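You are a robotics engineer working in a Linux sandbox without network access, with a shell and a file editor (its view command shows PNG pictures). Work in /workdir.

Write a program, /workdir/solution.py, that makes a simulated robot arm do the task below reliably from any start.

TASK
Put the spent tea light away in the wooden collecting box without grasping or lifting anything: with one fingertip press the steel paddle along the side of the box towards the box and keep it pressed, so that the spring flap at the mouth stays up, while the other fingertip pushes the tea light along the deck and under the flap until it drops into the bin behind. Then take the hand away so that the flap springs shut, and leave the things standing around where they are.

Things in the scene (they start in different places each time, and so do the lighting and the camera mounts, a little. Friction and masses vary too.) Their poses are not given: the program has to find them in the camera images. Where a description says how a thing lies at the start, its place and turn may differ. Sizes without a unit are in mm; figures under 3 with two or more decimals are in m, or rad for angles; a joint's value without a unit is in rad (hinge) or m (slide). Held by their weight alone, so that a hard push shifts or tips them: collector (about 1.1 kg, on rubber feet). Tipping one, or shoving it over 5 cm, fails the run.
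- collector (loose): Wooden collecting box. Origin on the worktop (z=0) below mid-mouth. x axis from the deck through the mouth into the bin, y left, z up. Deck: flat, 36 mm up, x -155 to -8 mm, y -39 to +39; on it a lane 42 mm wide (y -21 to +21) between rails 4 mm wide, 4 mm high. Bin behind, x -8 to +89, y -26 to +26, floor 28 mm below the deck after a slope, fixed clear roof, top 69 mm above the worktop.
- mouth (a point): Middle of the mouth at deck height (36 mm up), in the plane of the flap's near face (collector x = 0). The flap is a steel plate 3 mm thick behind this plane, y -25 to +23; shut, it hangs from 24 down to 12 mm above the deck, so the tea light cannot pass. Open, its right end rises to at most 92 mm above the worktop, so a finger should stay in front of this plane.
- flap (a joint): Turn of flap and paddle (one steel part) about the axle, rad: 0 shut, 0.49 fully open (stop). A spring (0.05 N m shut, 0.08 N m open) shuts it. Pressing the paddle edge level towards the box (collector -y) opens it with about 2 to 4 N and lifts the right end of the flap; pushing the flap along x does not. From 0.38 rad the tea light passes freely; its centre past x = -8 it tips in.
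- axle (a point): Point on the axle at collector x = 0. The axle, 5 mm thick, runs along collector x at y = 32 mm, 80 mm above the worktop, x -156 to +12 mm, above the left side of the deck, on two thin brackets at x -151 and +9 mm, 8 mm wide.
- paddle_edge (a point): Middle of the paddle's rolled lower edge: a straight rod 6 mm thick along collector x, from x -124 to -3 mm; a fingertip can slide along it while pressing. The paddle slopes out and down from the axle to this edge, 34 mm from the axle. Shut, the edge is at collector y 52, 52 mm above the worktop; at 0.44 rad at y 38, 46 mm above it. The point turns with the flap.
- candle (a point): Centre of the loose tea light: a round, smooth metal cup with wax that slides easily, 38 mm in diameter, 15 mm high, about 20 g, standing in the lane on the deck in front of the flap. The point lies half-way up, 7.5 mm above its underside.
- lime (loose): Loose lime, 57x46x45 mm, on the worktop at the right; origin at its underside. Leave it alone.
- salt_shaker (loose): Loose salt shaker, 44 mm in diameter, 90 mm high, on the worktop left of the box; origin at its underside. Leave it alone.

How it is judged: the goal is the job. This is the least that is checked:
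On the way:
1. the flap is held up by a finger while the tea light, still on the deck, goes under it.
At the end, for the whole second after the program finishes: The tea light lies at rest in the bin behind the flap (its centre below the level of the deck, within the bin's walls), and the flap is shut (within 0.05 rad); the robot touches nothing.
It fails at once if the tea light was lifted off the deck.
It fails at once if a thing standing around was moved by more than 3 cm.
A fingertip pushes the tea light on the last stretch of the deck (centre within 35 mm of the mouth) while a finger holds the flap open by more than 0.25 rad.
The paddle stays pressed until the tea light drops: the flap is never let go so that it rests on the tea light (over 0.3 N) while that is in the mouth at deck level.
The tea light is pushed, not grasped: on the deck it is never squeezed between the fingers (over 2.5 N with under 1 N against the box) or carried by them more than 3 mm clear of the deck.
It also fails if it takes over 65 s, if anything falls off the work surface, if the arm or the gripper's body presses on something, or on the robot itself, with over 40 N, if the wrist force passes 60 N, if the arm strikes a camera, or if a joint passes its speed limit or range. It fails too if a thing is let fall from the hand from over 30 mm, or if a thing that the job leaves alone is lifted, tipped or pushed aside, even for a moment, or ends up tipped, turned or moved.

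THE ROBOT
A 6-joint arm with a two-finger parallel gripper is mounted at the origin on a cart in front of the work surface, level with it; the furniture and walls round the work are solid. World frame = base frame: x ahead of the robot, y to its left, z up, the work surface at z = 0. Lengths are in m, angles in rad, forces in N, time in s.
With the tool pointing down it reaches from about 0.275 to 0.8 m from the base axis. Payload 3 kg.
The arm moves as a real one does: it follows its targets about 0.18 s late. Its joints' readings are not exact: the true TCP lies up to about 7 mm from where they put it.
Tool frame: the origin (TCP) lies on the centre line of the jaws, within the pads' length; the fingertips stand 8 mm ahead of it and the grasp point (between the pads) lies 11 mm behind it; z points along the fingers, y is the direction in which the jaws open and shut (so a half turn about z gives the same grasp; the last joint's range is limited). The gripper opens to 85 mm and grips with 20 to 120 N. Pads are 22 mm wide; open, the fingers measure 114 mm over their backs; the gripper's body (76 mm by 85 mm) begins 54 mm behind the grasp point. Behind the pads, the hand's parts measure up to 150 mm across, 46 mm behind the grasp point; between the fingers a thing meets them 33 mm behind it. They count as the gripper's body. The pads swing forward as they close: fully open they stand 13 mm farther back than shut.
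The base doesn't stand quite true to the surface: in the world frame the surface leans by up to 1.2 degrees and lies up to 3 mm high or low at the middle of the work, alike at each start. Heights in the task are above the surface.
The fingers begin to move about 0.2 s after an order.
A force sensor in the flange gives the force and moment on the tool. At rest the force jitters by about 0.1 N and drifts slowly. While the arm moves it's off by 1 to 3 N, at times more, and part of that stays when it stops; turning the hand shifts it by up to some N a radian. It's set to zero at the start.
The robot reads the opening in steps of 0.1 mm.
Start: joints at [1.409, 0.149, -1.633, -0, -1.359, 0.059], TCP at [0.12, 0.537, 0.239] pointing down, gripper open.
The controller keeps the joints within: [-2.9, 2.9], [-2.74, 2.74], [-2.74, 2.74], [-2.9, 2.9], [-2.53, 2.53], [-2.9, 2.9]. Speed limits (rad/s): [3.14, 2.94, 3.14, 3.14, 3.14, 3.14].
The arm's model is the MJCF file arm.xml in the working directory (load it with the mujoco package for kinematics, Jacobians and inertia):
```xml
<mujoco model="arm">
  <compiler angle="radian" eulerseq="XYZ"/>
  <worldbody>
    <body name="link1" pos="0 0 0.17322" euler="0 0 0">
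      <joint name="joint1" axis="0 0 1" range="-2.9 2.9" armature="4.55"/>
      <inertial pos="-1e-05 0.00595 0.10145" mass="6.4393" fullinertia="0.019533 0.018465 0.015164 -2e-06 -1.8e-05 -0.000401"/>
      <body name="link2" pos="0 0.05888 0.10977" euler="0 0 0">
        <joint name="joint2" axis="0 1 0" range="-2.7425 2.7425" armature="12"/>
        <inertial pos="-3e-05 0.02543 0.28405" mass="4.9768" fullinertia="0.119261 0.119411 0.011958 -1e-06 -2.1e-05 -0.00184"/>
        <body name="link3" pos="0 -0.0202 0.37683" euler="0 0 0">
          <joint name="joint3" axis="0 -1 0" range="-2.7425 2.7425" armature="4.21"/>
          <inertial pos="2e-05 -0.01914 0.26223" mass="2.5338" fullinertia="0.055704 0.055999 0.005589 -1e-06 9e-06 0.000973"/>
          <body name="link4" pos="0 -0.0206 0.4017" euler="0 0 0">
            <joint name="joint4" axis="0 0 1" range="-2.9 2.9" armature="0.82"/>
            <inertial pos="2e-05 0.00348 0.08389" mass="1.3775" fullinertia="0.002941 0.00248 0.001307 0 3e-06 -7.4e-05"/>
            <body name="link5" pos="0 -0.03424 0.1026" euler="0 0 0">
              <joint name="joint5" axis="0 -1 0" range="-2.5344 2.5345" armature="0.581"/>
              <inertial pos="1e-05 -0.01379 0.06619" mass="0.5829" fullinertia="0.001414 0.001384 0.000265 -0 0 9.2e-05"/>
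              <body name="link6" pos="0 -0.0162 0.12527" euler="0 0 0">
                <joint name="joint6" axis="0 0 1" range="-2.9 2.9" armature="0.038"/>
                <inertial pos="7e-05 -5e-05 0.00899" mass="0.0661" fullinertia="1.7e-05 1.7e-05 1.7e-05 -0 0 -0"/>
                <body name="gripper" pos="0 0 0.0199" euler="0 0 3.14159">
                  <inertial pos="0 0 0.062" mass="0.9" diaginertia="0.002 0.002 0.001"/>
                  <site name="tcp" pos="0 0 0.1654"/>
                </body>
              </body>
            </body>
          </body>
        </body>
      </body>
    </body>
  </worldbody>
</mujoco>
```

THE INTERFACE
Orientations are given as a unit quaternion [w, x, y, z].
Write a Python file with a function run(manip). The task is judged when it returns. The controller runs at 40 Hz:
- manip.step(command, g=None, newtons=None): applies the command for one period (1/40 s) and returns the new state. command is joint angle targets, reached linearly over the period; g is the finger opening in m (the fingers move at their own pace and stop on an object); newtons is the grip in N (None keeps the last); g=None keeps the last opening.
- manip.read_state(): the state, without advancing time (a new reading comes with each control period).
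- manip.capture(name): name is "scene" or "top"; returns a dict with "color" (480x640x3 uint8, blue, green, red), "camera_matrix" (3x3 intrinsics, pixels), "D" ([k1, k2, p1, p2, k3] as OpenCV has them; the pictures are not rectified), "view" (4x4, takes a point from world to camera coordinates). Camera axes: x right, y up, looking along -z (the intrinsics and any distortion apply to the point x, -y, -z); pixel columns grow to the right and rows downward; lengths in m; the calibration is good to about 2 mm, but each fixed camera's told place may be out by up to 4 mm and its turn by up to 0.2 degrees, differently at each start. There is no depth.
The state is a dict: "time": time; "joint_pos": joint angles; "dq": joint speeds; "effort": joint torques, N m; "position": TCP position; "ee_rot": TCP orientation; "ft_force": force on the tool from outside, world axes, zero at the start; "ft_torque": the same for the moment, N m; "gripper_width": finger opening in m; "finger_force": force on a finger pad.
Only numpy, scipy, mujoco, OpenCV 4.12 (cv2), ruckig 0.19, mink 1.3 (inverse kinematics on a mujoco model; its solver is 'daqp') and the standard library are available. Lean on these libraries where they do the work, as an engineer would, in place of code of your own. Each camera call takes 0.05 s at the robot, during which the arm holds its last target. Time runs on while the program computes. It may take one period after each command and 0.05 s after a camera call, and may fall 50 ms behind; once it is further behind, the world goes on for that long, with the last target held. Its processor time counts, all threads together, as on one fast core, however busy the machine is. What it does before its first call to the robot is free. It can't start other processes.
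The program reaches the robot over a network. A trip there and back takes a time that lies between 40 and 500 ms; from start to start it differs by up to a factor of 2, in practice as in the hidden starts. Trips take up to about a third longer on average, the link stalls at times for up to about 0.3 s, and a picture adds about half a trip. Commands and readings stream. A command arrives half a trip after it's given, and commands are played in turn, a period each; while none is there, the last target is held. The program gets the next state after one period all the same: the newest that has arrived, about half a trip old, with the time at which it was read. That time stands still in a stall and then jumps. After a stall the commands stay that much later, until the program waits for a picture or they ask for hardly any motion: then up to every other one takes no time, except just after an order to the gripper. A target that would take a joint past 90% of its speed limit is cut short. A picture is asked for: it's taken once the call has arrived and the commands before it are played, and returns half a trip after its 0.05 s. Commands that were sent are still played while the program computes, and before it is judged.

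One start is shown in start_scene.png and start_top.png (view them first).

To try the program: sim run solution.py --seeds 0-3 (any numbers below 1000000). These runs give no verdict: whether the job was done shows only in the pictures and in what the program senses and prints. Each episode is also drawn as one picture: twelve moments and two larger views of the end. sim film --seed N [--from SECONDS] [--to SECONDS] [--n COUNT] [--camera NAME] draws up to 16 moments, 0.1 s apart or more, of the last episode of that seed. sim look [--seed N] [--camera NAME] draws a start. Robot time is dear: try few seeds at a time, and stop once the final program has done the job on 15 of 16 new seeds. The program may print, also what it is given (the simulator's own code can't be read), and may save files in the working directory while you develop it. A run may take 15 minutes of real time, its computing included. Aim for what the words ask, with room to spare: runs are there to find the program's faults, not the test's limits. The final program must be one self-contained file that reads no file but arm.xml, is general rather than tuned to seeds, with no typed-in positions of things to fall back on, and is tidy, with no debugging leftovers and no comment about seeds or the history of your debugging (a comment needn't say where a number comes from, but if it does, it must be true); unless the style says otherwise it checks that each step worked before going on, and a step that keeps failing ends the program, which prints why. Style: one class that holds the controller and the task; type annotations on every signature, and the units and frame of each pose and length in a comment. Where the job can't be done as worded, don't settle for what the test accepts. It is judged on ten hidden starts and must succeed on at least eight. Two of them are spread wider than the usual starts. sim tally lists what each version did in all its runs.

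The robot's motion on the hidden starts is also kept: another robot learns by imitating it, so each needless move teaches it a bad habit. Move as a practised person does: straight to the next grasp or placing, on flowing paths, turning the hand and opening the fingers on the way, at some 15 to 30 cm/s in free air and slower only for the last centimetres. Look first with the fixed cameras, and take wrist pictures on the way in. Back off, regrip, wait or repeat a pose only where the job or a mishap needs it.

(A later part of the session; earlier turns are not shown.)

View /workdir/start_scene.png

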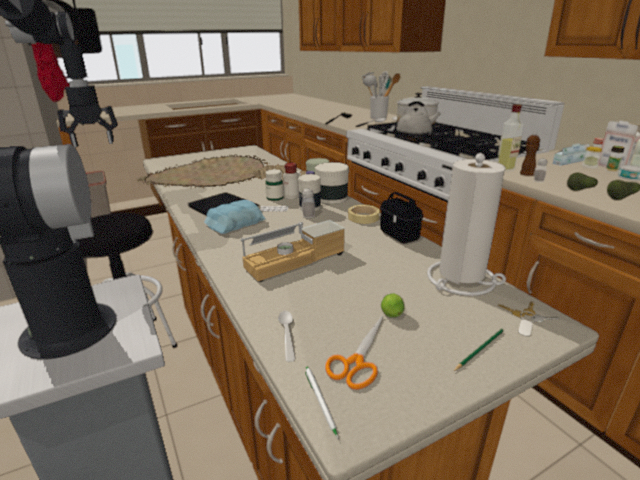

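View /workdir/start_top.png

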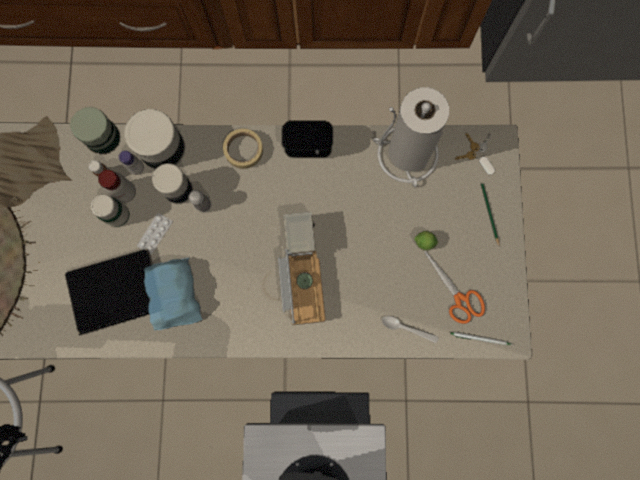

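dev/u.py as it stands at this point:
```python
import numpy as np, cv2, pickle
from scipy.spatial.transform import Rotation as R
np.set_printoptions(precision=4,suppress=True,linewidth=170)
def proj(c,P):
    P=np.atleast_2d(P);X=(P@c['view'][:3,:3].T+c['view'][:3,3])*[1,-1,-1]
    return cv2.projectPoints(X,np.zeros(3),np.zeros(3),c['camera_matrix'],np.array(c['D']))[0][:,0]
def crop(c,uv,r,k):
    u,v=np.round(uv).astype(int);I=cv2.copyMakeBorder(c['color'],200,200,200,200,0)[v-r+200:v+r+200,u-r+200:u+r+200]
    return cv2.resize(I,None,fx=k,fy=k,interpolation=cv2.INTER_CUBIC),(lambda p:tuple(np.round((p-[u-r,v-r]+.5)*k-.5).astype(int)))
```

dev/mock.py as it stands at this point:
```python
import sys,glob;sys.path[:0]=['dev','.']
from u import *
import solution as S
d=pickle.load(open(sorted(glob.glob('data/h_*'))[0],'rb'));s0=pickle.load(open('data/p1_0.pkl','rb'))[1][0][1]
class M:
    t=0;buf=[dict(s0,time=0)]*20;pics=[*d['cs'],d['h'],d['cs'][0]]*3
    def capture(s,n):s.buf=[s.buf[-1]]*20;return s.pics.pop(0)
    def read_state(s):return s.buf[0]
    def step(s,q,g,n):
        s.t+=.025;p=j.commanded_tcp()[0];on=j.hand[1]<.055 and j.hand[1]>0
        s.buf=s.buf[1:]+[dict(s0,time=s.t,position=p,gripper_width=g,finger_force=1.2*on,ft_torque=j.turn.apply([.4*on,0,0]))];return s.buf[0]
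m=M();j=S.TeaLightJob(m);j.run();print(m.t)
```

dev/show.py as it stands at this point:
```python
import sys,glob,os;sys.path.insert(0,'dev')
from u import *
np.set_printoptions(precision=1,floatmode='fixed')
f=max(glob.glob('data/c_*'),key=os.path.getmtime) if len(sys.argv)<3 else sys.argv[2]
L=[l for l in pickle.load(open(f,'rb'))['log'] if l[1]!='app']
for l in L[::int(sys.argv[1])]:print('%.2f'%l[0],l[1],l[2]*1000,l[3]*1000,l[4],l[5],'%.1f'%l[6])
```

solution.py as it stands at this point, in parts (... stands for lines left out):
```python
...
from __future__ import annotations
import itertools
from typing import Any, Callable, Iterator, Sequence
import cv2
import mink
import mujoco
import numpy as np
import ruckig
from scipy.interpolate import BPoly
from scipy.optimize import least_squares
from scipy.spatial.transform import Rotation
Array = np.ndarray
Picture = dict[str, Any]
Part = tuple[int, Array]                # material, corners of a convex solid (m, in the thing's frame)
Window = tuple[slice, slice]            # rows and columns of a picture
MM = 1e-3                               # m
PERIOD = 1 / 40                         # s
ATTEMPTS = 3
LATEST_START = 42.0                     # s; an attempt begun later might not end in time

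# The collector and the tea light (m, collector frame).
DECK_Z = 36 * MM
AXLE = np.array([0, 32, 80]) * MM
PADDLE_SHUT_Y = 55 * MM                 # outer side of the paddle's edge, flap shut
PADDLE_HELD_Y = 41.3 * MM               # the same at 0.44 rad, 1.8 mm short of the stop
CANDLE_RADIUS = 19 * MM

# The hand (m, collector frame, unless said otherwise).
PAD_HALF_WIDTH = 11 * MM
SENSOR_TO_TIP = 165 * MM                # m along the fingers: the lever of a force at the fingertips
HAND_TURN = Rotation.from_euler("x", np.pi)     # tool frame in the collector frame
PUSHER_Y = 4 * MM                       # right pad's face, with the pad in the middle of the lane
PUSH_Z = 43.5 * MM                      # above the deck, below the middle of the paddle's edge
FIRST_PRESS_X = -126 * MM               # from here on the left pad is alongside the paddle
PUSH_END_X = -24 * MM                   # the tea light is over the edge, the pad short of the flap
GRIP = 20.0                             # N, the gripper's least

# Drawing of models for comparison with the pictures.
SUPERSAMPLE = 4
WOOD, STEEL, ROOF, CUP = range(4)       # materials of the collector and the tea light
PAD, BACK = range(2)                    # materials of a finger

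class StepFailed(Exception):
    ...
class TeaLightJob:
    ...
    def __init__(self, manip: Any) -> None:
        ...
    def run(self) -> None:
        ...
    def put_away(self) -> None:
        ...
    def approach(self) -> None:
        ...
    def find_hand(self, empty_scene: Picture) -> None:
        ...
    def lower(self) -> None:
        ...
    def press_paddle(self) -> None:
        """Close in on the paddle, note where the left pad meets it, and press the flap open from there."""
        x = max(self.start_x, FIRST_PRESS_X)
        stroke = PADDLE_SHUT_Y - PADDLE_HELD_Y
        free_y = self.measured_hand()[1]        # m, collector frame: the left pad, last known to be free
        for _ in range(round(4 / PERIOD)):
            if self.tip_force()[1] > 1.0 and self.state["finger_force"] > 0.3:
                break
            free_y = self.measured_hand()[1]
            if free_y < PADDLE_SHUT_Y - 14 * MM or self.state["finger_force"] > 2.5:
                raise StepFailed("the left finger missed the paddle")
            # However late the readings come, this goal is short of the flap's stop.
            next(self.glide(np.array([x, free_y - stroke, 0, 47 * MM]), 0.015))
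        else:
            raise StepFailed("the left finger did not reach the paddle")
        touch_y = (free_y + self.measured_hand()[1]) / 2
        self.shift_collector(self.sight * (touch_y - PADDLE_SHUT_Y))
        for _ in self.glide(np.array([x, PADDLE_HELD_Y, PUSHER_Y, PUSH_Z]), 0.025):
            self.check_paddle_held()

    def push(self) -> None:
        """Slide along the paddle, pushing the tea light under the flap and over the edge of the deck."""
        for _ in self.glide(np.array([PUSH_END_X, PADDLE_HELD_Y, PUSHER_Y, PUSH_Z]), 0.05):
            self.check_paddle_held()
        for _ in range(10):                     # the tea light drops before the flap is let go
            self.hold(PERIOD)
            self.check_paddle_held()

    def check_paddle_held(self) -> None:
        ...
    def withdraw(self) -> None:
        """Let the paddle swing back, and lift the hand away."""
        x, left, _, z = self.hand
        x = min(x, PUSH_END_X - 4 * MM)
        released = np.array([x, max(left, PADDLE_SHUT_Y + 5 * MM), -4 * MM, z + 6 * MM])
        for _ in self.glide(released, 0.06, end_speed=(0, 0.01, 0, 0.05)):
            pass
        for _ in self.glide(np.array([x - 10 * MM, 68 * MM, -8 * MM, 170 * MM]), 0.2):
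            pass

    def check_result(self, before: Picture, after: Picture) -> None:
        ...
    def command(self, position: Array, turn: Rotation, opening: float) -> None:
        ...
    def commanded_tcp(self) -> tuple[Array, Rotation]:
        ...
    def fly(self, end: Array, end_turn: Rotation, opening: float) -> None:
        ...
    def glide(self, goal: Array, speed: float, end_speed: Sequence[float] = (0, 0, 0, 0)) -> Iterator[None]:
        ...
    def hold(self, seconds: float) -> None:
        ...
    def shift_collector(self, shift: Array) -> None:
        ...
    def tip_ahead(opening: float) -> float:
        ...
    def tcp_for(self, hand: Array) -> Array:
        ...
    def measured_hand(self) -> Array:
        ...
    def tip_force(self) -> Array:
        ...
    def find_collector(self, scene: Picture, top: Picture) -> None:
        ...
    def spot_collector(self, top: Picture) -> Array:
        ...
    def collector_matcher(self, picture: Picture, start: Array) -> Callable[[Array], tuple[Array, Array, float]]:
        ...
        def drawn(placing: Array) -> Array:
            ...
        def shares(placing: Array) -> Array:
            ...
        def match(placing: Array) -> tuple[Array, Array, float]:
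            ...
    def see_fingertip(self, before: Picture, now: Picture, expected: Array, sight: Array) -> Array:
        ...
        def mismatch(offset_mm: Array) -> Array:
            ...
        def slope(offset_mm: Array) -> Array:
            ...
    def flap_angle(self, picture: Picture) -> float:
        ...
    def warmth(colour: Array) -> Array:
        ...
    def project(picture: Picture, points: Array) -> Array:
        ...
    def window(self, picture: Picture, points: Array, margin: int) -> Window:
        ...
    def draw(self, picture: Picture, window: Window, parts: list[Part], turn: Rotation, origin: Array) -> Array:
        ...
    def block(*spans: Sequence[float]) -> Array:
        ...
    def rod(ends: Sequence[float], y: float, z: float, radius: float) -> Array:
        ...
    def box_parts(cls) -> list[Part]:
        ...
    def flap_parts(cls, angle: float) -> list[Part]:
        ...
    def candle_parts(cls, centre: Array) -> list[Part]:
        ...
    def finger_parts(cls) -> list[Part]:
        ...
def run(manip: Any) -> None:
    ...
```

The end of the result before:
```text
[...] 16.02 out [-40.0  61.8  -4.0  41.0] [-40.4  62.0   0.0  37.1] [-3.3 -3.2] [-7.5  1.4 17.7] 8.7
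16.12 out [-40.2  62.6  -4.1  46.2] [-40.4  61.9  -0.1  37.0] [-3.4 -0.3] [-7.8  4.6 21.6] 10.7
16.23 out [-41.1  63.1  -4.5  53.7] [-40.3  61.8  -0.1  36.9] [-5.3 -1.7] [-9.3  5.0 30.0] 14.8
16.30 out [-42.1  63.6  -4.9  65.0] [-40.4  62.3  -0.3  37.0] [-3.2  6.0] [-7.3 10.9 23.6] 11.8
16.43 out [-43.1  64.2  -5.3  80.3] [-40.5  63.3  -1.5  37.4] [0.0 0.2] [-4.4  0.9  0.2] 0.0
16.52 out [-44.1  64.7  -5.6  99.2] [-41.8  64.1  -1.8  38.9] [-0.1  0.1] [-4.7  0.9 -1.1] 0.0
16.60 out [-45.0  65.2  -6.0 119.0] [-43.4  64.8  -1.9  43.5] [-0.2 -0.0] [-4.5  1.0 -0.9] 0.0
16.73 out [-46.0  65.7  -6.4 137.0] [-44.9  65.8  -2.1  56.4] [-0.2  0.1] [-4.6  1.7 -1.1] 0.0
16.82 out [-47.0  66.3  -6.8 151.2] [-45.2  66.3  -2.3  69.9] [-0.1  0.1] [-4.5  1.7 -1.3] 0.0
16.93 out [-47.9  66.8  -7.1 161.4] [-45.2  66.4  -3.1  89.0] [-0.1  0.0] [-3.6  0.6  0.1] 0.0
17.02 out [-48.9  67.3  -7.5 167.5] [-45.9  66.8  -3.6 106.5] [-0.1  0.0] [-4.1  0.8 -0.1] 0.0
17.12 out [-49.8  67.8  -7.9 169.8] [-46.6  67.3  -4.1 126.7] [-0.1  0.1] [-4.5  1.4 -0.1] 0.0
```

```bash
cd /workdir; sim film --seed 1 --from 7 --to 10.3 --n 12; cat > dev/pics.py <<'E'
import sys,glob,os;sys.path.insert(0,'dev')
from u import *
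fs=sorted(glob.glob('data/c_*'),key=os.path.getmtime)[-int(sys.argv[1]):];o=[]
for f in fs:
    d=pickle.load(open(f,'rb'));T=R.from_quat(d['turn'])
    for i in eval(sys.argv[2]):
        c=d['pics'][i];o.append(crop(c,proj(c,T.apply([-.04,0,.05])+d['seen'])[0],60,int(sys.argv[3]))[0])
n=int(sys.argv[4]);o+=[0*o[0]]*(-len(o)%n)
cv2.imwrite('/tmp/z.png',np.vstack([np.hstack(o[i:i+n]) for i in range(0,len(o),n)]))
E
python dev/pics.py 1 "(0,3,4)" 5 3; ls -t pics | head -2
```

View /tmp/z.png

View /workdir/pics/film_21_1.png

```text
picture: /workdir/pics/part_0_1.png
part_0_1.png
film_21_1.png
```

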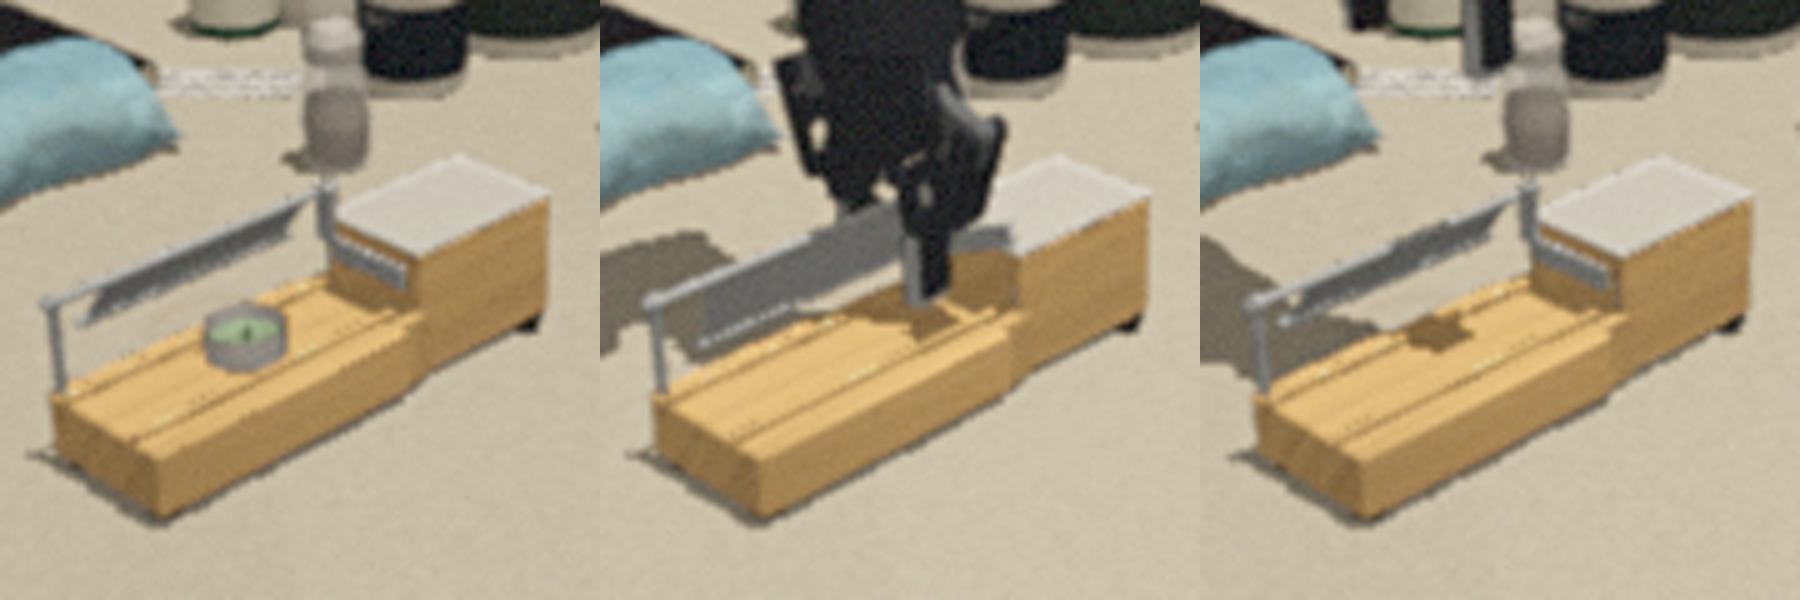

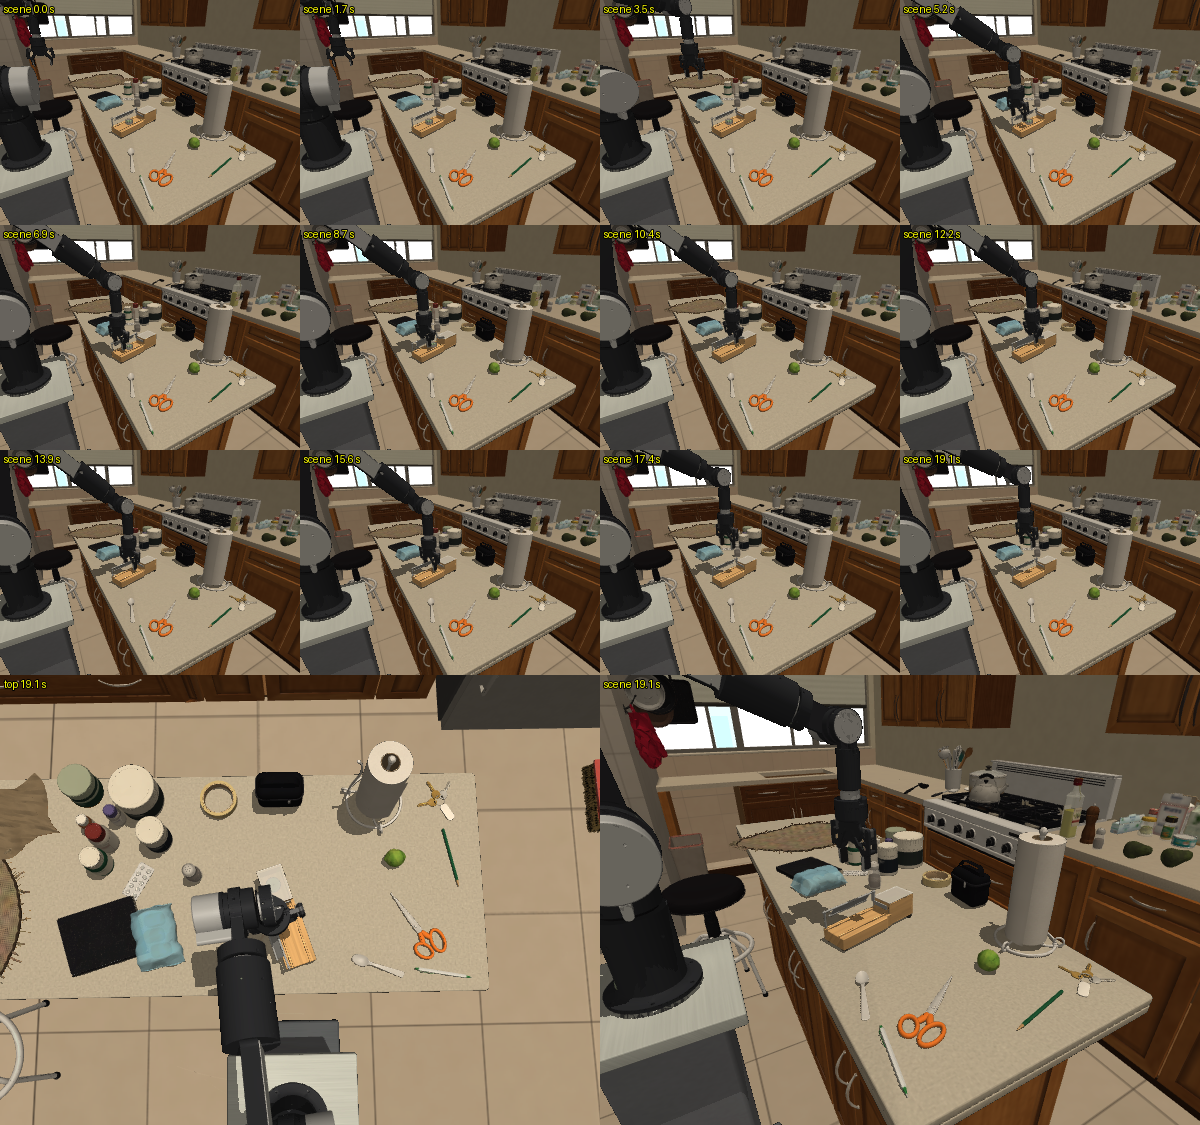

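```bash
cd /workdir; python - <<'E'
s=open('solution.py').read()
s=s.replace("PADDLE_HELD_Y = 41.3 * MM               # the same at 0.44 rad, 1.8 mm short of the stop",
"PADDLE_OPEN_Y = 43.2 * MM               # the same at 0.38 rad, where the tea light passes\nPADDLE_HELD_Y = 41.4 * MM               # the same at 0.43 rad, 2 mm short of the stop")
s=s.replace("GRIP = 20.0 ","PUSH_SPEED = 0.05                       # m/s\nGRIP = 20.0 ")
s=s.replace("""        for _ in self.glide(np.array([x, PADDLE_HELD_Y, PUSHER_Y, PUSH_Z]), 0.025):
""","""        pressed = np.array([x + 4 * MM, PADDLE_OPEN_Y, PUSHER_Y, PUSH_Z])
        for _ in self.glide(pressed, 0.025, end_speed=(0.02, 0, 0, 0)):
""")
s=s.replace("""        for _ in self.glide(np.array([PUSH_END_X, PADDLE_HELD_Y, PUSHER_Y, PUSH_Z]), 0.05):
            self.check_paddle_held()
""","""        # Sticking joints pull the hand sideways as it sets off, so the last of the press is made under way.
        under_way_x = min(self.hand[0] + 22 * MM, PUSH_END_X - 10 * MM)
        for x, end_speed in ((under_way_x, PUSH_SPEED), (PUSH_END_X, 0.0)):
            goal = np.array([x, PADDLE_HELD_Y, PUSHER_Y, PUSH_Z])
            for _ in self.glide(goal, PUSH_SPEED, end_speed=(end_speed, 0, 0, 0)):
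                self.check_paddle_held()
""")
s=s.replace("np.array([x - 10 * MM, 68 * MM, -8 * MM, 170 * MM])","np.array([x - 10 * MM, released[1] + 4 * MM, -4 * MM, 170 * MM])")
open('solution.py','w').write(s)
E
python dev/mock.py && (cat solution.py dev/tail.py; echo CAL=False) > dev/r.py && sim run dev/r.py --seeds 3-6 | grep -v -e drawn -e printed; python dev/show.py 3
```

```text
Attempt 1 failed: the tea light is still on the deck.
Attempt 2 failed: the tea light is still on the deck.
Attempt 3 failed: the tea light is still on the deck.
Giving up: the job is not done.
37.799999999998924
seed 3: ran (12.88 s, 0.25 s of it while the program computed)
  peaks (forces smoothed over 0.04 s; joint_speed as a share of its limit): {'wrist_N': 4.09, 'joint_speed': 0.26}
    shift [-1.9 -1.3 -3.5]
    shift [-0.3 -0.5  0.4]
    flap 0.02
    flap -0.02
    The tea light is in the bin and the flap is shut.
    id 103593526 box [ 0.606 -0.131 -0.005] [-0.006 -0.017  0.058] x0 -0.12
    push z 43.4 43.6 left 41.3 41.4 F [-2.3  2.5  1. ] [-0.7  4.9  2.2]
seed 4: ran (12.21 s, 0.23 s of it while the program computed)
  peaks (forces smoothed over 0.04 s; joint_speed as a share of its limit): {'wrist_N': 3.18, 'joint_speed': 0.24}
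    shift [ 4.1 -3.1 -5.4]
    shift [ 0.   0.3 -0.1]
    flap -0.02
    flap -0.02
    The tea light is in the bin and the flap is shut.
    id 109615062 box [ 0.533  0.004 -0.006] [ 0.007 -0.016 -0.299] x0 -0.1
    push z 43.4 43.6 left 41.1 41.4 F [-1.6  2.4  1. ] [0.7 3.1 1.4]
seed 5: ran (12.38 s, 0.14 s of it while the program computed)
  peaks (forces smoothed over 0.04 s; joint_speed as a share of its limit): {'wrist_N': 3.06, 'joint_speed': 0.23}
    shift [ 0.3 -3.1 -5.6]
    shift [-0.6 -1.5  0.8]
    flap -0.02
    flap -0.02
    The tea light is in the bin and the flap is shut.
    id 105391281 box [ 0.543  0.088 -0.005] [ 0.006 -0.019  0.034] x0 -0.113
    push z 43.4 43.6 left 41.2 41.5 F [-1.7  2.4  1. ] [0.8 2.9 1.4]
seed 6: ran (12.23 s, 0.24 s of it while the program computed)
  peaks (forces smoothed over 0.04 s; joint_speed as a share of its limit): {'wrist_N': 3.12, 'joint_speed': 0.22}
    shift [-1.4 -3.5 -6.8]
    shift [-0.7 -1.5  0.9]
    flap -0.02
    flap -0.02
    The tea light is in the bin and the flap is shut.
    id 113949804 box [ 0.65  -0.05  -0.005] [-0.003 -0.015 -0.087] x0 -0.087
    push z 43.3 43.8 left 41.3 41.8 F [-1.3  2.7  1.1] [0.3 3.1 1.4]
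4 run
4.86 low [-107.5   71.1   -8.9   67.4] [-107.2   70.7   -9.3   67.7] [-0.0 -0.1] [-0.1  5.1  0.6] 0.0
4.94 low [-107.0   70.6   -8.6   66.9] [-107.2   70.7   -9.3   67.7] [0.0 0.0] [-0.0  5.3  0.6] 0.0
5.02 low [-105.8   69.6   -8.1   64.8] [-107.2   70.7   -9.3   67.6] [ 0.0 -0.0] [-0.1  5.2  0.4] 0.0
5.08 low [-104.5   68.5   -7.7   60.9] [-107.2   70.7   -9.3   67.6] [ 0.1 -0.1] [-0.1  5.4  0.1] 0.0
5.17 low [-103.3   67.5   -7.2   56.4] [-107.2   70.7   -9.3   67.5] [ 0.1 -0.1] [-0.1  5.3  0.2] 0.0
5.23 low [-102.0   66.4   -6.8   52.6] [-107.2   70.7   -9.3   67.5] [ 0.1 -0.1] [0.0 5.1 0.2] 0.0
5.32 low [-100.8   65.4   -6.3   50.5] [-107.3   70.6   -9.3   66.7] [ 0.0 -0.1] [-0.1  5.2  0.9] 0.0
5.39 low [-100.4   64.3   -6.0   50.0] [-107.2   70.1   -8.7   64.3] [ 0.0 -0.0] [-0.8  5.0  0.8] 0.0
5.47 press [-100.4   63.2   -5.9   49.9] [-107.0   69.2   -7.8   59.9] [ 0.1 -0.0] [ 0.2  5.1 -0.1] 0.0
5.55 press [-100.4   62.1   -5.3   49.5] [-106.5   67.7   -7.9   55.3] [ 0.1 -0.0] [-0.3  5.3  0.0] 0.0
5.62 press [-100.4   61.0   -4.5   49.2] [-106.1   66.1   -8.1   51.5] [-0.1 -0.1] [-0.5  5.4 -0.2] 0.0
5.68 press [-100.4   59.8   -3.9   49.0] [-104.8   65.0   -7.9   49.5] [-0.0 -0.1] [-0.3  5.4  0.1] 0.0
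5.72 press [-100.4   58.7   -3.4   48.7] [-103.8   64.5   -7.5   49.0] [ 0.0 -0.1] [-0.1  5.2  0.4] 0.0
5.84 press [-100.4   57.6   -3.0   48.5] [-101.8   63.4   -6.7   49.2] [0.0 0.0] [-0.5  5.3  0.1] 0.0
5.92 press [-100.4   56.5   -2.6   48.3] [-101.3   62.5   -6.3   49.0] [-0.0 -0.0] [-0.5  5.1 -0.2] 0.0
5.97 press [-100.4   55.3   -2.2   48.1] [-101.1   61.5   -5.7   48.6] [-0.0 -0.0] [-0.4  5.2 -0.1] 0.0
6.06 press [-100.4   54.2   -1.9   48.0] [-101.0   60.2   -4.9   48.0] [ 0.0 -0.1] [-0.4  5.4 -0.4] 0.0
6.14 press [-100.4   53.1   -1.7   47.8] [-100.9   59.1   -4.3   47.6] [ 0.0 -0.0] [-0.4  5.3 -0.5] 0.0
6.21 press [-100.4   52.0   -1.4   47.7] [-100.8   58.1   -3.8   47.2] [0.0 0.0] [-0.3  5.5 -0.3] 0.0
6.29 press [-100.4   50.8   -1.3   47.6] [-100.6   56.9   -3.2   46.8] [0.0 0.0] [-0.5  5.2  0.1] 0.0
6.38 press [-100.4   49.7   -1.1   47.6] [-100.4   55.7   -2.7   46.5] [ 0.0 -0.1] [-0.6  5.1 -0.3] 0.0
6.43 press [-100.4   48.3   -1.2   47.6] [-100.1   54.8   -2.4   46.9] [-0.5  2.8] [-1.0  7.6 -1.6] 1.4
6.51 press [-100.0   47.0   -0.6   47.1] [-99.5  54.2  -1.8  47.6] [-0.4  2.9] [-0.7  8.2 -1.7] 1.4
6.58 press [-99.1  45.6   1.1  45.8] [-99.0  53.4  -1.2  48.0] [-0.5  2.8] [-0.9  8.4 -1.7] 1.4
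6.65 press [-98.3  44.2   2.9  44.5] [-98.5  52.6  -0.8  48.5] [-0.4  2.9] [-0.7  7.9 -1.3] 1.4
6.70 press [-97.4  43.3   3.9  43.6] [-98.2  51.9  -0.5  48.6] [-0.4  2.9] [-0.5  7.8 -1.7] 1.4
6.83 press [-96.0  43.2   4.0  43.5] [-98.1  50.0  -0.3  48.8] [0.1 3.0] [-0.1  8.4 -1.4] 1.4
6.90 push [-94.3  43.0   4.0  43.5] [-97.9  48.7   0.0  48.6] [-0.3  3.0] [-0.2  8.4 -1.6] 1.4
6.97 push [-91.5  42.7   4.0  43.5] [-97.8  47.2   1.0  48.2] [-0.2  3.0] [-0.2  8.0 -1.6] 1.4
7.04 push [-87.8  42.4   4.0  43.5] [-97.7  45.6   2.0  47.7] [-0.4  3.1] [-0.4  8.2 -0.9] 1.4
7.11 push [-84.0  42.1   4.0  43.5] [-98.0  43.6   2.9  46.4] [0.4 2.5] [-0.2  7.3  0.7] 1.0
7.20 push [-80.3  41.8   4.0  43.5] [-97.9  42.1   2.8  44.3] [-0.7  2.5] [-1.0  7.3  0.8] 1.1
7.28 push [-76.5  41.5   4.0  43.5] [-96.0  42.0   2.8  43.7] [-1.4  2.6] [-1.7  7.5  0.5] 1.2
7.34 push [-72.8  41.4   4.0  43.5] [-93.1  42.2   3.1  43.6] [-1.4  2.7] [-1.6  8.0  0.2] 1.2
7.41 push [-69.0  41.4   4.0  43.5] [-89.6  42.1   3.5  43.6] [-1.5  2.6] [-1.8  7.6 -0.5] 1.2
7.47 push [-65.3  41.4   4.0  43.5] [-85.9  42.1   3.8  43.6] [-1.4  2.6] [-2.0  7.8  0.2] 1.2
7.53 push [-61.5  41.4   4.0  43.5] [-82.8  42.0   3.9  43.5] [-1.5  2.7] [-1.9  7.8  0.0] 1.2
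7.65 push [-57.8  41.4   4.0  43.5] [-76.6  41.9   4.1  43.5] [-1.4  2.7] [-2.0  8.3  0.1] 1.2
7.72 push [-54.0  41.4   4.0  43.5] [-73.1  41.5   4.0  43.5] [-1.5  2.8] [-1.7  7.8  0.0] 1.3
7.79 push [-50.3  41.4   4.0  43.5] [-70.0  41.4   3.9  43.5] [-1.5  2.9] [-1.1  7.8 -0.1] 1.3
7.87 push [-46.5  41.4   4.0  43.5] [-66.3  41.3   3.9  43.5] [-1.4  2.8] [-1.1  8.1  0.3] 1.2
7.94 push [-42.8  41.4   4.0  43.5] [-62.7  41.3   3.8  43.5] [-1.6  2.8] [-2.2  8.4 -0.1] 1.3
8.00 push [-39.0  41.4   4.0  43.5] [-60.0  41.2   3.8  43.5] [-1.6  2.7] [-2.4  8.4 -0.1] 1.3
8.05 push [-35.3  41.4   4.0  43.5] [-57.6  41.2   3.7  43.5] [-1.5  2.7] [-1.6  7.6 -0.0] 1.3
8.16 push [-31.5  41.4   4.0  43.5] [-52.2  41.2   3.7  43.6] [-1.5  2.7] [-1.3  7.1 -0.1] 1.3
8.23 push [-27.9  41.4   4.0  43.5] [-48.5  41.2   3.7  43.6] [-1.4  2.8] [-1.5  7.8  0.2] 1.3
8.32 push [-25.1  41.4   4.0  43.5] [-44.3  41.1   3.7  43.6] [-1.6  2.7] [-1.9  8.3 -0.3] 1.3
8.39 push [-24.1  41.4   4.0  43.5] [-40.5  41.1   3.7  43.6] [-1.5  2.8] [-2.6  7.9 -0.2] 1.3
8.47 push [-24.0  41.4   4.0  43.5] [-36.8  41.1   3.6  43.6] [-1.5  2.8] [-2.8  7.9  0.1] 1.3
8.54 push [-24.0  41.4   4.0  43.5] [-33.0  41.1   3.6  43.6] [-1.5  2.8] [-2.6  7.5 -0.2] 1.2
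8.61 push [-24.0  41.4   4.0  43.5] [-29.8  41.1   3.6  43.6] [-1.4  2.6] [-1.6  7.0 -0.2] 1.2
8.70 push [-24.0  41.4   4.0  43.5] [-26.4  41.4   3.9  43.5] [-1.3  2.7] [-1.5  7.6 -0.1] 1.2
8.77 out [-24.1  41.5   3.9  43.5] [-25.0  41.4   3.9  43.3] [-1.4  2.7] [-1.7  7.7 -0.0] 1.2
8.85 out [-24.6  42.4   3.1  43.4] [-24.4  41.3   3.8  43.3] [-1.4  2.7] [-2.0  7.5 -0.1] 1.2
8.93 out [-25.3  45.2   1.6  43.3] [-24.3  41.3   3.8  43.3] [-1.5  2.8] [-1.8  7.5 -0.5] 1.3
8.98 out [-26.0  49.4   0.1  43.2] [-24.3  41.3   3.8  43.4] [-1.3  2.8] [-1.8  7.4 -1.0] 1.3
9.07 out [-26.6  53.8  -1.4  43.1] [-24.2  41.3   3.9  43.4] [-1.2  2.8] [-1.6  7.4 -1.0] 1.3
9.13 out [-27.3  57.4  -2.9  44.0] [-24.2  41.3   3.9  43.4] [-1.2  2.7] [-1.5  7.7 -0.8] 1.3
9.18 out [-27.9  59.3  -3.9  46.6] [-24.2  41.3   3.9  43.4] [-1.3  2.8] [-1.7  7.5 -0.9] 1.3
9.30 out [-28.0  60.2  -4.0  50.3] [-24.2  42.7   2.5  43.7] [-0.8  2.4] [-1.3  7.0  0.4] 1.1
9.36 out [-28.2  60.7  -4.0  54.2] [-24.2  44.2   1.0  44.2] [-0.5  2.2] [-0.8  6.8  1.2] 1.0
9.43 out [-28.9  61.0  -4.0  59.5] [-24.4  47.0  -1.8  44.5] [-0.1  1.6] [-0.9  6.5  0.6] 0.8
9.53 out [-29.7  61.2  -4.0  66.8] [-24.3  52.4  -3.8  45.5] [0.1 1.4] [0.2 5.9 1.1] 0.7
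9.57 out [-30.4  61.5  -4.0  76.5] [-24.6  55.2  -4.6  46.3] [0.2 1.0] [0.0 5.6 1.2] 0.6
9.67 out [-31.2  61.7  -4.0  88.3] [-25.3  58.5  -4.8  47.2] [ 0.0 -0.1] [ 0.3  5.1 -0.1] 0.0
9.75 out [-31.9  61.9  -4.0 102.1] [-26.9  59.6  -4.7  50.1] [ 0.1 -0.1] [ 0.1  5.1 -0.2] 0.0
9.82 out [-32.7  62.2  -4.0 116.6] [-28.6  59.9  -4.8  54.6] [ 0.1 -0.0] [ 0.2  4.7 -0.8] 0.0
9.88 out [-33.5  62.4  -4.0 130.5] [-29.6  60.4  -4.6  61.0] [ 0.0 -0.0] [-0.9  4.4  0.1] 0.0
9.96 out [-34.2  62.7  -4.0 142.6] [-31.2  60.5  -4.7  69.6] [ 0.2 -0.0] [-0.1  4.1 -0.4] 0.0
10.03 out [-35.0  62.9  -4.0 152.5] [-33.7  60.1  -5.4  79.3] [ 0.1 -0.1] [-1.0  4.3 -1.2] 0.0
10.12 out [-35.7  63.2  -4.0 160.2] [-35.7  59.9  -5.9  92.4] [-0.0 -0.1] [-0.8  5.0 -1.2] 0.0
10.19 out [-36.5  63.4  -4.0 165.6] [-36.2  60.3  -5.7 106.2] [ 0.0 -0.0] [-0.6  5.9 -0.2] 0.0
10.28 out [-37.2  63.7  -4.0 168.8] [-36.5  60.8  -5.5 121.7] [ 0.1 -0.1] [-0.4  5.3 -0.6] 0.0
10.34 out [-37.9  63.9  -4.0 169.9] [-37.0  61.1  -5.3 133.0] [ 0.1 -0.1] [-0.1  4.7 -0.8] 0.0
10.41 out [-38.0  64.0  -4.0 170.0] [-37.5  61.5  -5.2 143.0] [ 0.1 -0.2] [-1.2  5.3 -1.0] 0.0
```

```bash
cd /workdir; python dev/show.py 2 data/c_103593526.pkl | sed -n 28,75p
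```

```text
6.58 press [-119.5   51.6   -1.4   47.7] [-120.7   57.9   -2.5   47.1] [ 0.1 -0.0] [ 0.2 -1.2  0.3] 0.0
6.63 press [-119.5   50.9   -1.2   47.6] [-120.8   57.0   -2.4   46.8] [-0.0 -0.1] [ 0.6 -0.9  0.2] 0.0
6.67 press [-119.5   50.1   -1.1   47.6] [-120.9   56.2   -2.3   46.7] [ 0.1 -0.0] [ 0.2 -1.3  0.2] 0.0
6.74 press [-119.5   49.4   -1.0   47.5] [-121.0   55.1   -2.1   46.4] [ 0.0 -0.0] [ 0.3 -1.3  0.1] 0.0
6.77 press [-119.5   48.6   -0.9   47.5] [-121.1   54.8   -2.1   46.3] [0.0 0.1] [ 0.4 -1.1  0.0] 0.0
6.83 press [-119.2   48.4   -0.3   47.0] [-120.6   54.3   -1.2   45.8] [-0.7  2.9] [-0.8  1.5 -1.6] 1.4
6.88 press [-119.0   47.4   -0.0   46.8] [-120.2   53.5   -1.1   45.9] [-0.6  2.9] [-0.8  1.5 -1.5] 1.4
6.92 press [-118.5   46.3    0.8   46.1] [-119.8   52.7   -1.0   46.2] [-0.3  3.1] [-0.1  1.6 -1.6] 1.4
6.98 press [-117.9   45.2    1.9   45.2] [-119.7   51.8   -0.9   46.4] [-0.2  2.9] [-0.1  1.6 -1.6] 1.4
7.03 press [-117.4   44.1    3.0   44.4] [-119.6   51.2   -0.8   46.5] [-0.3  3.0] [-0.4  1.2 -1.8] 1.4
7.07 press [-116.8   43.4    3.8   43.7] [-119.5   50.5   -0.8   46.6] [-0.2  2.9] [-0.2  1.0 -1.3] 1.4
7.12 press [-116.0   43.2    4.0   43.5] [-119.4   49.7   -0.7   46.6] [-0.1  3.0] [ 0.0  1.3 -1.8] 1.4
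7.18 press [-115.0   43.2    4.0   43.5] [-119.2   48.6   -0.6   46.8] [-0.5  2.9] [-0.4  1.3 -1.8] 1.4
7.24 push [-114.0   43.1    4.0   43.5] [-118.6   47.8   -0.6   47.1] [-0.8  2.8] [-0.2  1.0 -1.7] 1.3
7.28 push [-112.5   42.9    4.0   43.5] [-118.1   46.9   -0.0   47.1] [-1.0  2.8] [-0.7  0.7 -1.1] 1.3
7.32 push [-110.5   42.7    4.0   43.5] [-117.7   46.2    0.5   46.9] [-1.1  2.7] [-1.4  0.8 -0.8] 1.2
7.32 push [-108.0   42.5    4.0   43.5] [-117.7   46.2    0.5   46.9] [-1.1  2.7] [-1.4  0.8 -0.8] 1.2
7.44 push [-105.5   42.3    4.0   43.5] [-116.6   43.3    2.8   45.1] [-0.9  2.5] [-1.1  0.5  0.2] 1.1
7.45 push [-103.0   42.1    4.0   43.5] [-116.5   43.1    3.0   44.9] [-0.9  2.6] [-1.2  0.7  0.3] 1.1
7.53 push [-100.5   41.9    4.0   43.5] [-115.3   42.4    3.1   44.2] [-1.1  2.5] [-0.6  0.4 -0.1] 1.1
7.58 push [-98.0  41.7   4.0  43.5] [-114.6   42.2    3.1   43.9] [-1.2  2.7] [-1.1  0.5 -0.1] 1.2
7.63 push [-95.5  41.5   4.0  43.5] [-113.5   41.9    2.8   43.7] [-1.4  2.8] [-1.1  1.0 -0.4] 1.2
7.69 push [-93.0  41.4   4.0  43.5] [-111.6   41.5    2.4   43.7] [-1.5  2.8] [-1.9  0.7 -0.6] 1.3
7.73 push [-90.5  41.4   4.0  43.5] [-109.7   41.0    2.1   43.7] [-1.4  2.9] [-1.4  0.5 -0.2] 1.3
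7.78 push [-88.0  41.4   4.0  43.5] [-107.5   40.3    1.7   43.7] [-1.3  2.9] [-1.8  0.4 -0.5] 1.3
7.83 push [-85.5  41.4   4.0  43.5] [-105.3   39.8    1.3   43.7] [-1.4  3.0] [-1.3  0.4 -0.5] 1.3
7.88 push [-83.0  41.4   4.0  43.5] [-103.2   39.2    0.9   43.7] [-2.3  4.9] [-2.3  2.0  0.5] 2.2
7.93 push [-80.5  41.4   4.0  43.5] [-100.9   39.1    1.1   43.6] [-1.9  4.2] [-2.4  2.0  0.3] 1.9
7.99 push [-78.0  41.4   4.0  43.5] [-97.9  39.2   1.5  43.5] [-1.5  2.9] [-2.1  0.8 -0.2] 1.3
8.04 push [-75.5  41.4   4.0  43.5] [-95.1  39.4   1.8  43.5] [-1.4  2.8] [-1.5  0.7 -0.1] 1.3
8.09 push [-73.0  41.4   4.0  43.5] [-92.4  39.7   2.2  43.5] [-1.4  2.7] [-1.2  0.7 -0.1] 1.3
8.12 push [-70.5  41.4   4.0  43.5] [-90.7  40.0   2.5  43.6] [-1.3  2.8] [-1.3  0.2  0.1] 1.2
8.17 push [-68.0  41.4   4.0  43.5] [-88.6  40.3   2.8  43.6] [-1.3  2.7] [-1.4  0.4 -0.6] 1.2
8.23 push [-65.5  41.4   4.0  43.5] [-85.2  40.6   3.2  43.6] [-1.3  2.7] [-1.7  0.9 -0.2] 1.2
8.28 push [-63.0  41.4   4.0  43.5] [-83.1  40.8   3.4  43.6] [-1.4  2.8] [-1.9  1.2 -0.0] 1.2
8.33 push [-60.5  41.4   4.0  43.5] [-80.2  41.0   3.5  43.6] [-1.4  2.7] [-1.1  0.4 -0.3] 1.2
8.38 push [-58.0  41.4   4.0  43.5] [-78.1  41.1   3.6  43.6] [-1.3  2.7] [-1.5  0.3 -0.1] 1.2
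8.40 push [-55.5  41.4   4.0  43.5] [-76.8  41.2   3.7  43.5] [-1.3  2.7] [-1.7 -0.2 -0.0] 1.2
8.48 push [-53.0  41.4   4.0  43.5] [-72.7  41.3   3.8  43.6] [-1.2  2.8] [-1.3  0.6 -0.2] 1.2
8.54 push [-50.5  41.4   4.0  43.5] [-69.7  41.3   3.8  43.6] [-1.3  2.7] [-1.2  0.4 -0.5] 1.2
8.57 push [-48.0  41.4   4.0  43.5] [-68.1  41.3   3.8  43.5] [-1.3  2.7] [-0.8  0.6 -0.4] 1.2
8.64 push [-45.5  41.4   4.0  43.5] [-64.7  41.3   3.9  43.6] [-1.3  2.8] [-1.7  1.0 -0.3] 1.2
8.69 push [-43.0  41.4   4.0  43.5] [-62.2  41.3   3.9  43.6] [-1.3  2.7] [-1.3  0.9 -0.1] 1.2
8.74 push [-40.5  41.4   4.0  43.5] [-59.8  41.3   3.9  43.5] [-1.4  2.8] [-1.5  1.1 -0.6] 1.2
8.78 push [-38.0  41.4   4.0  43.5] [-57.7  41.3   3.9  43.5] [-1.4  2.7] [-1.7  0.8 -0.3] 1.2
8.84 push [-35.5  41.4   4.0  43.5] [-54.8  41.3   3.9  43.5] [-1.3  2.7] [-1.8  0.9 -0.5] 1.2
8.88 push [-33.0  41.4   4.0  43.5] [-52.7  41.3   3.9  43.5] [-1.4  2.7] [-1.5  0.1 -0.6] 1.2
8.94 push [-30.5  41.4   4.0  43.5] [-49.8  41.3   3.9  43.5] [-1.4  2.7] [-1.0  0.5 -0.4] 1.2
```

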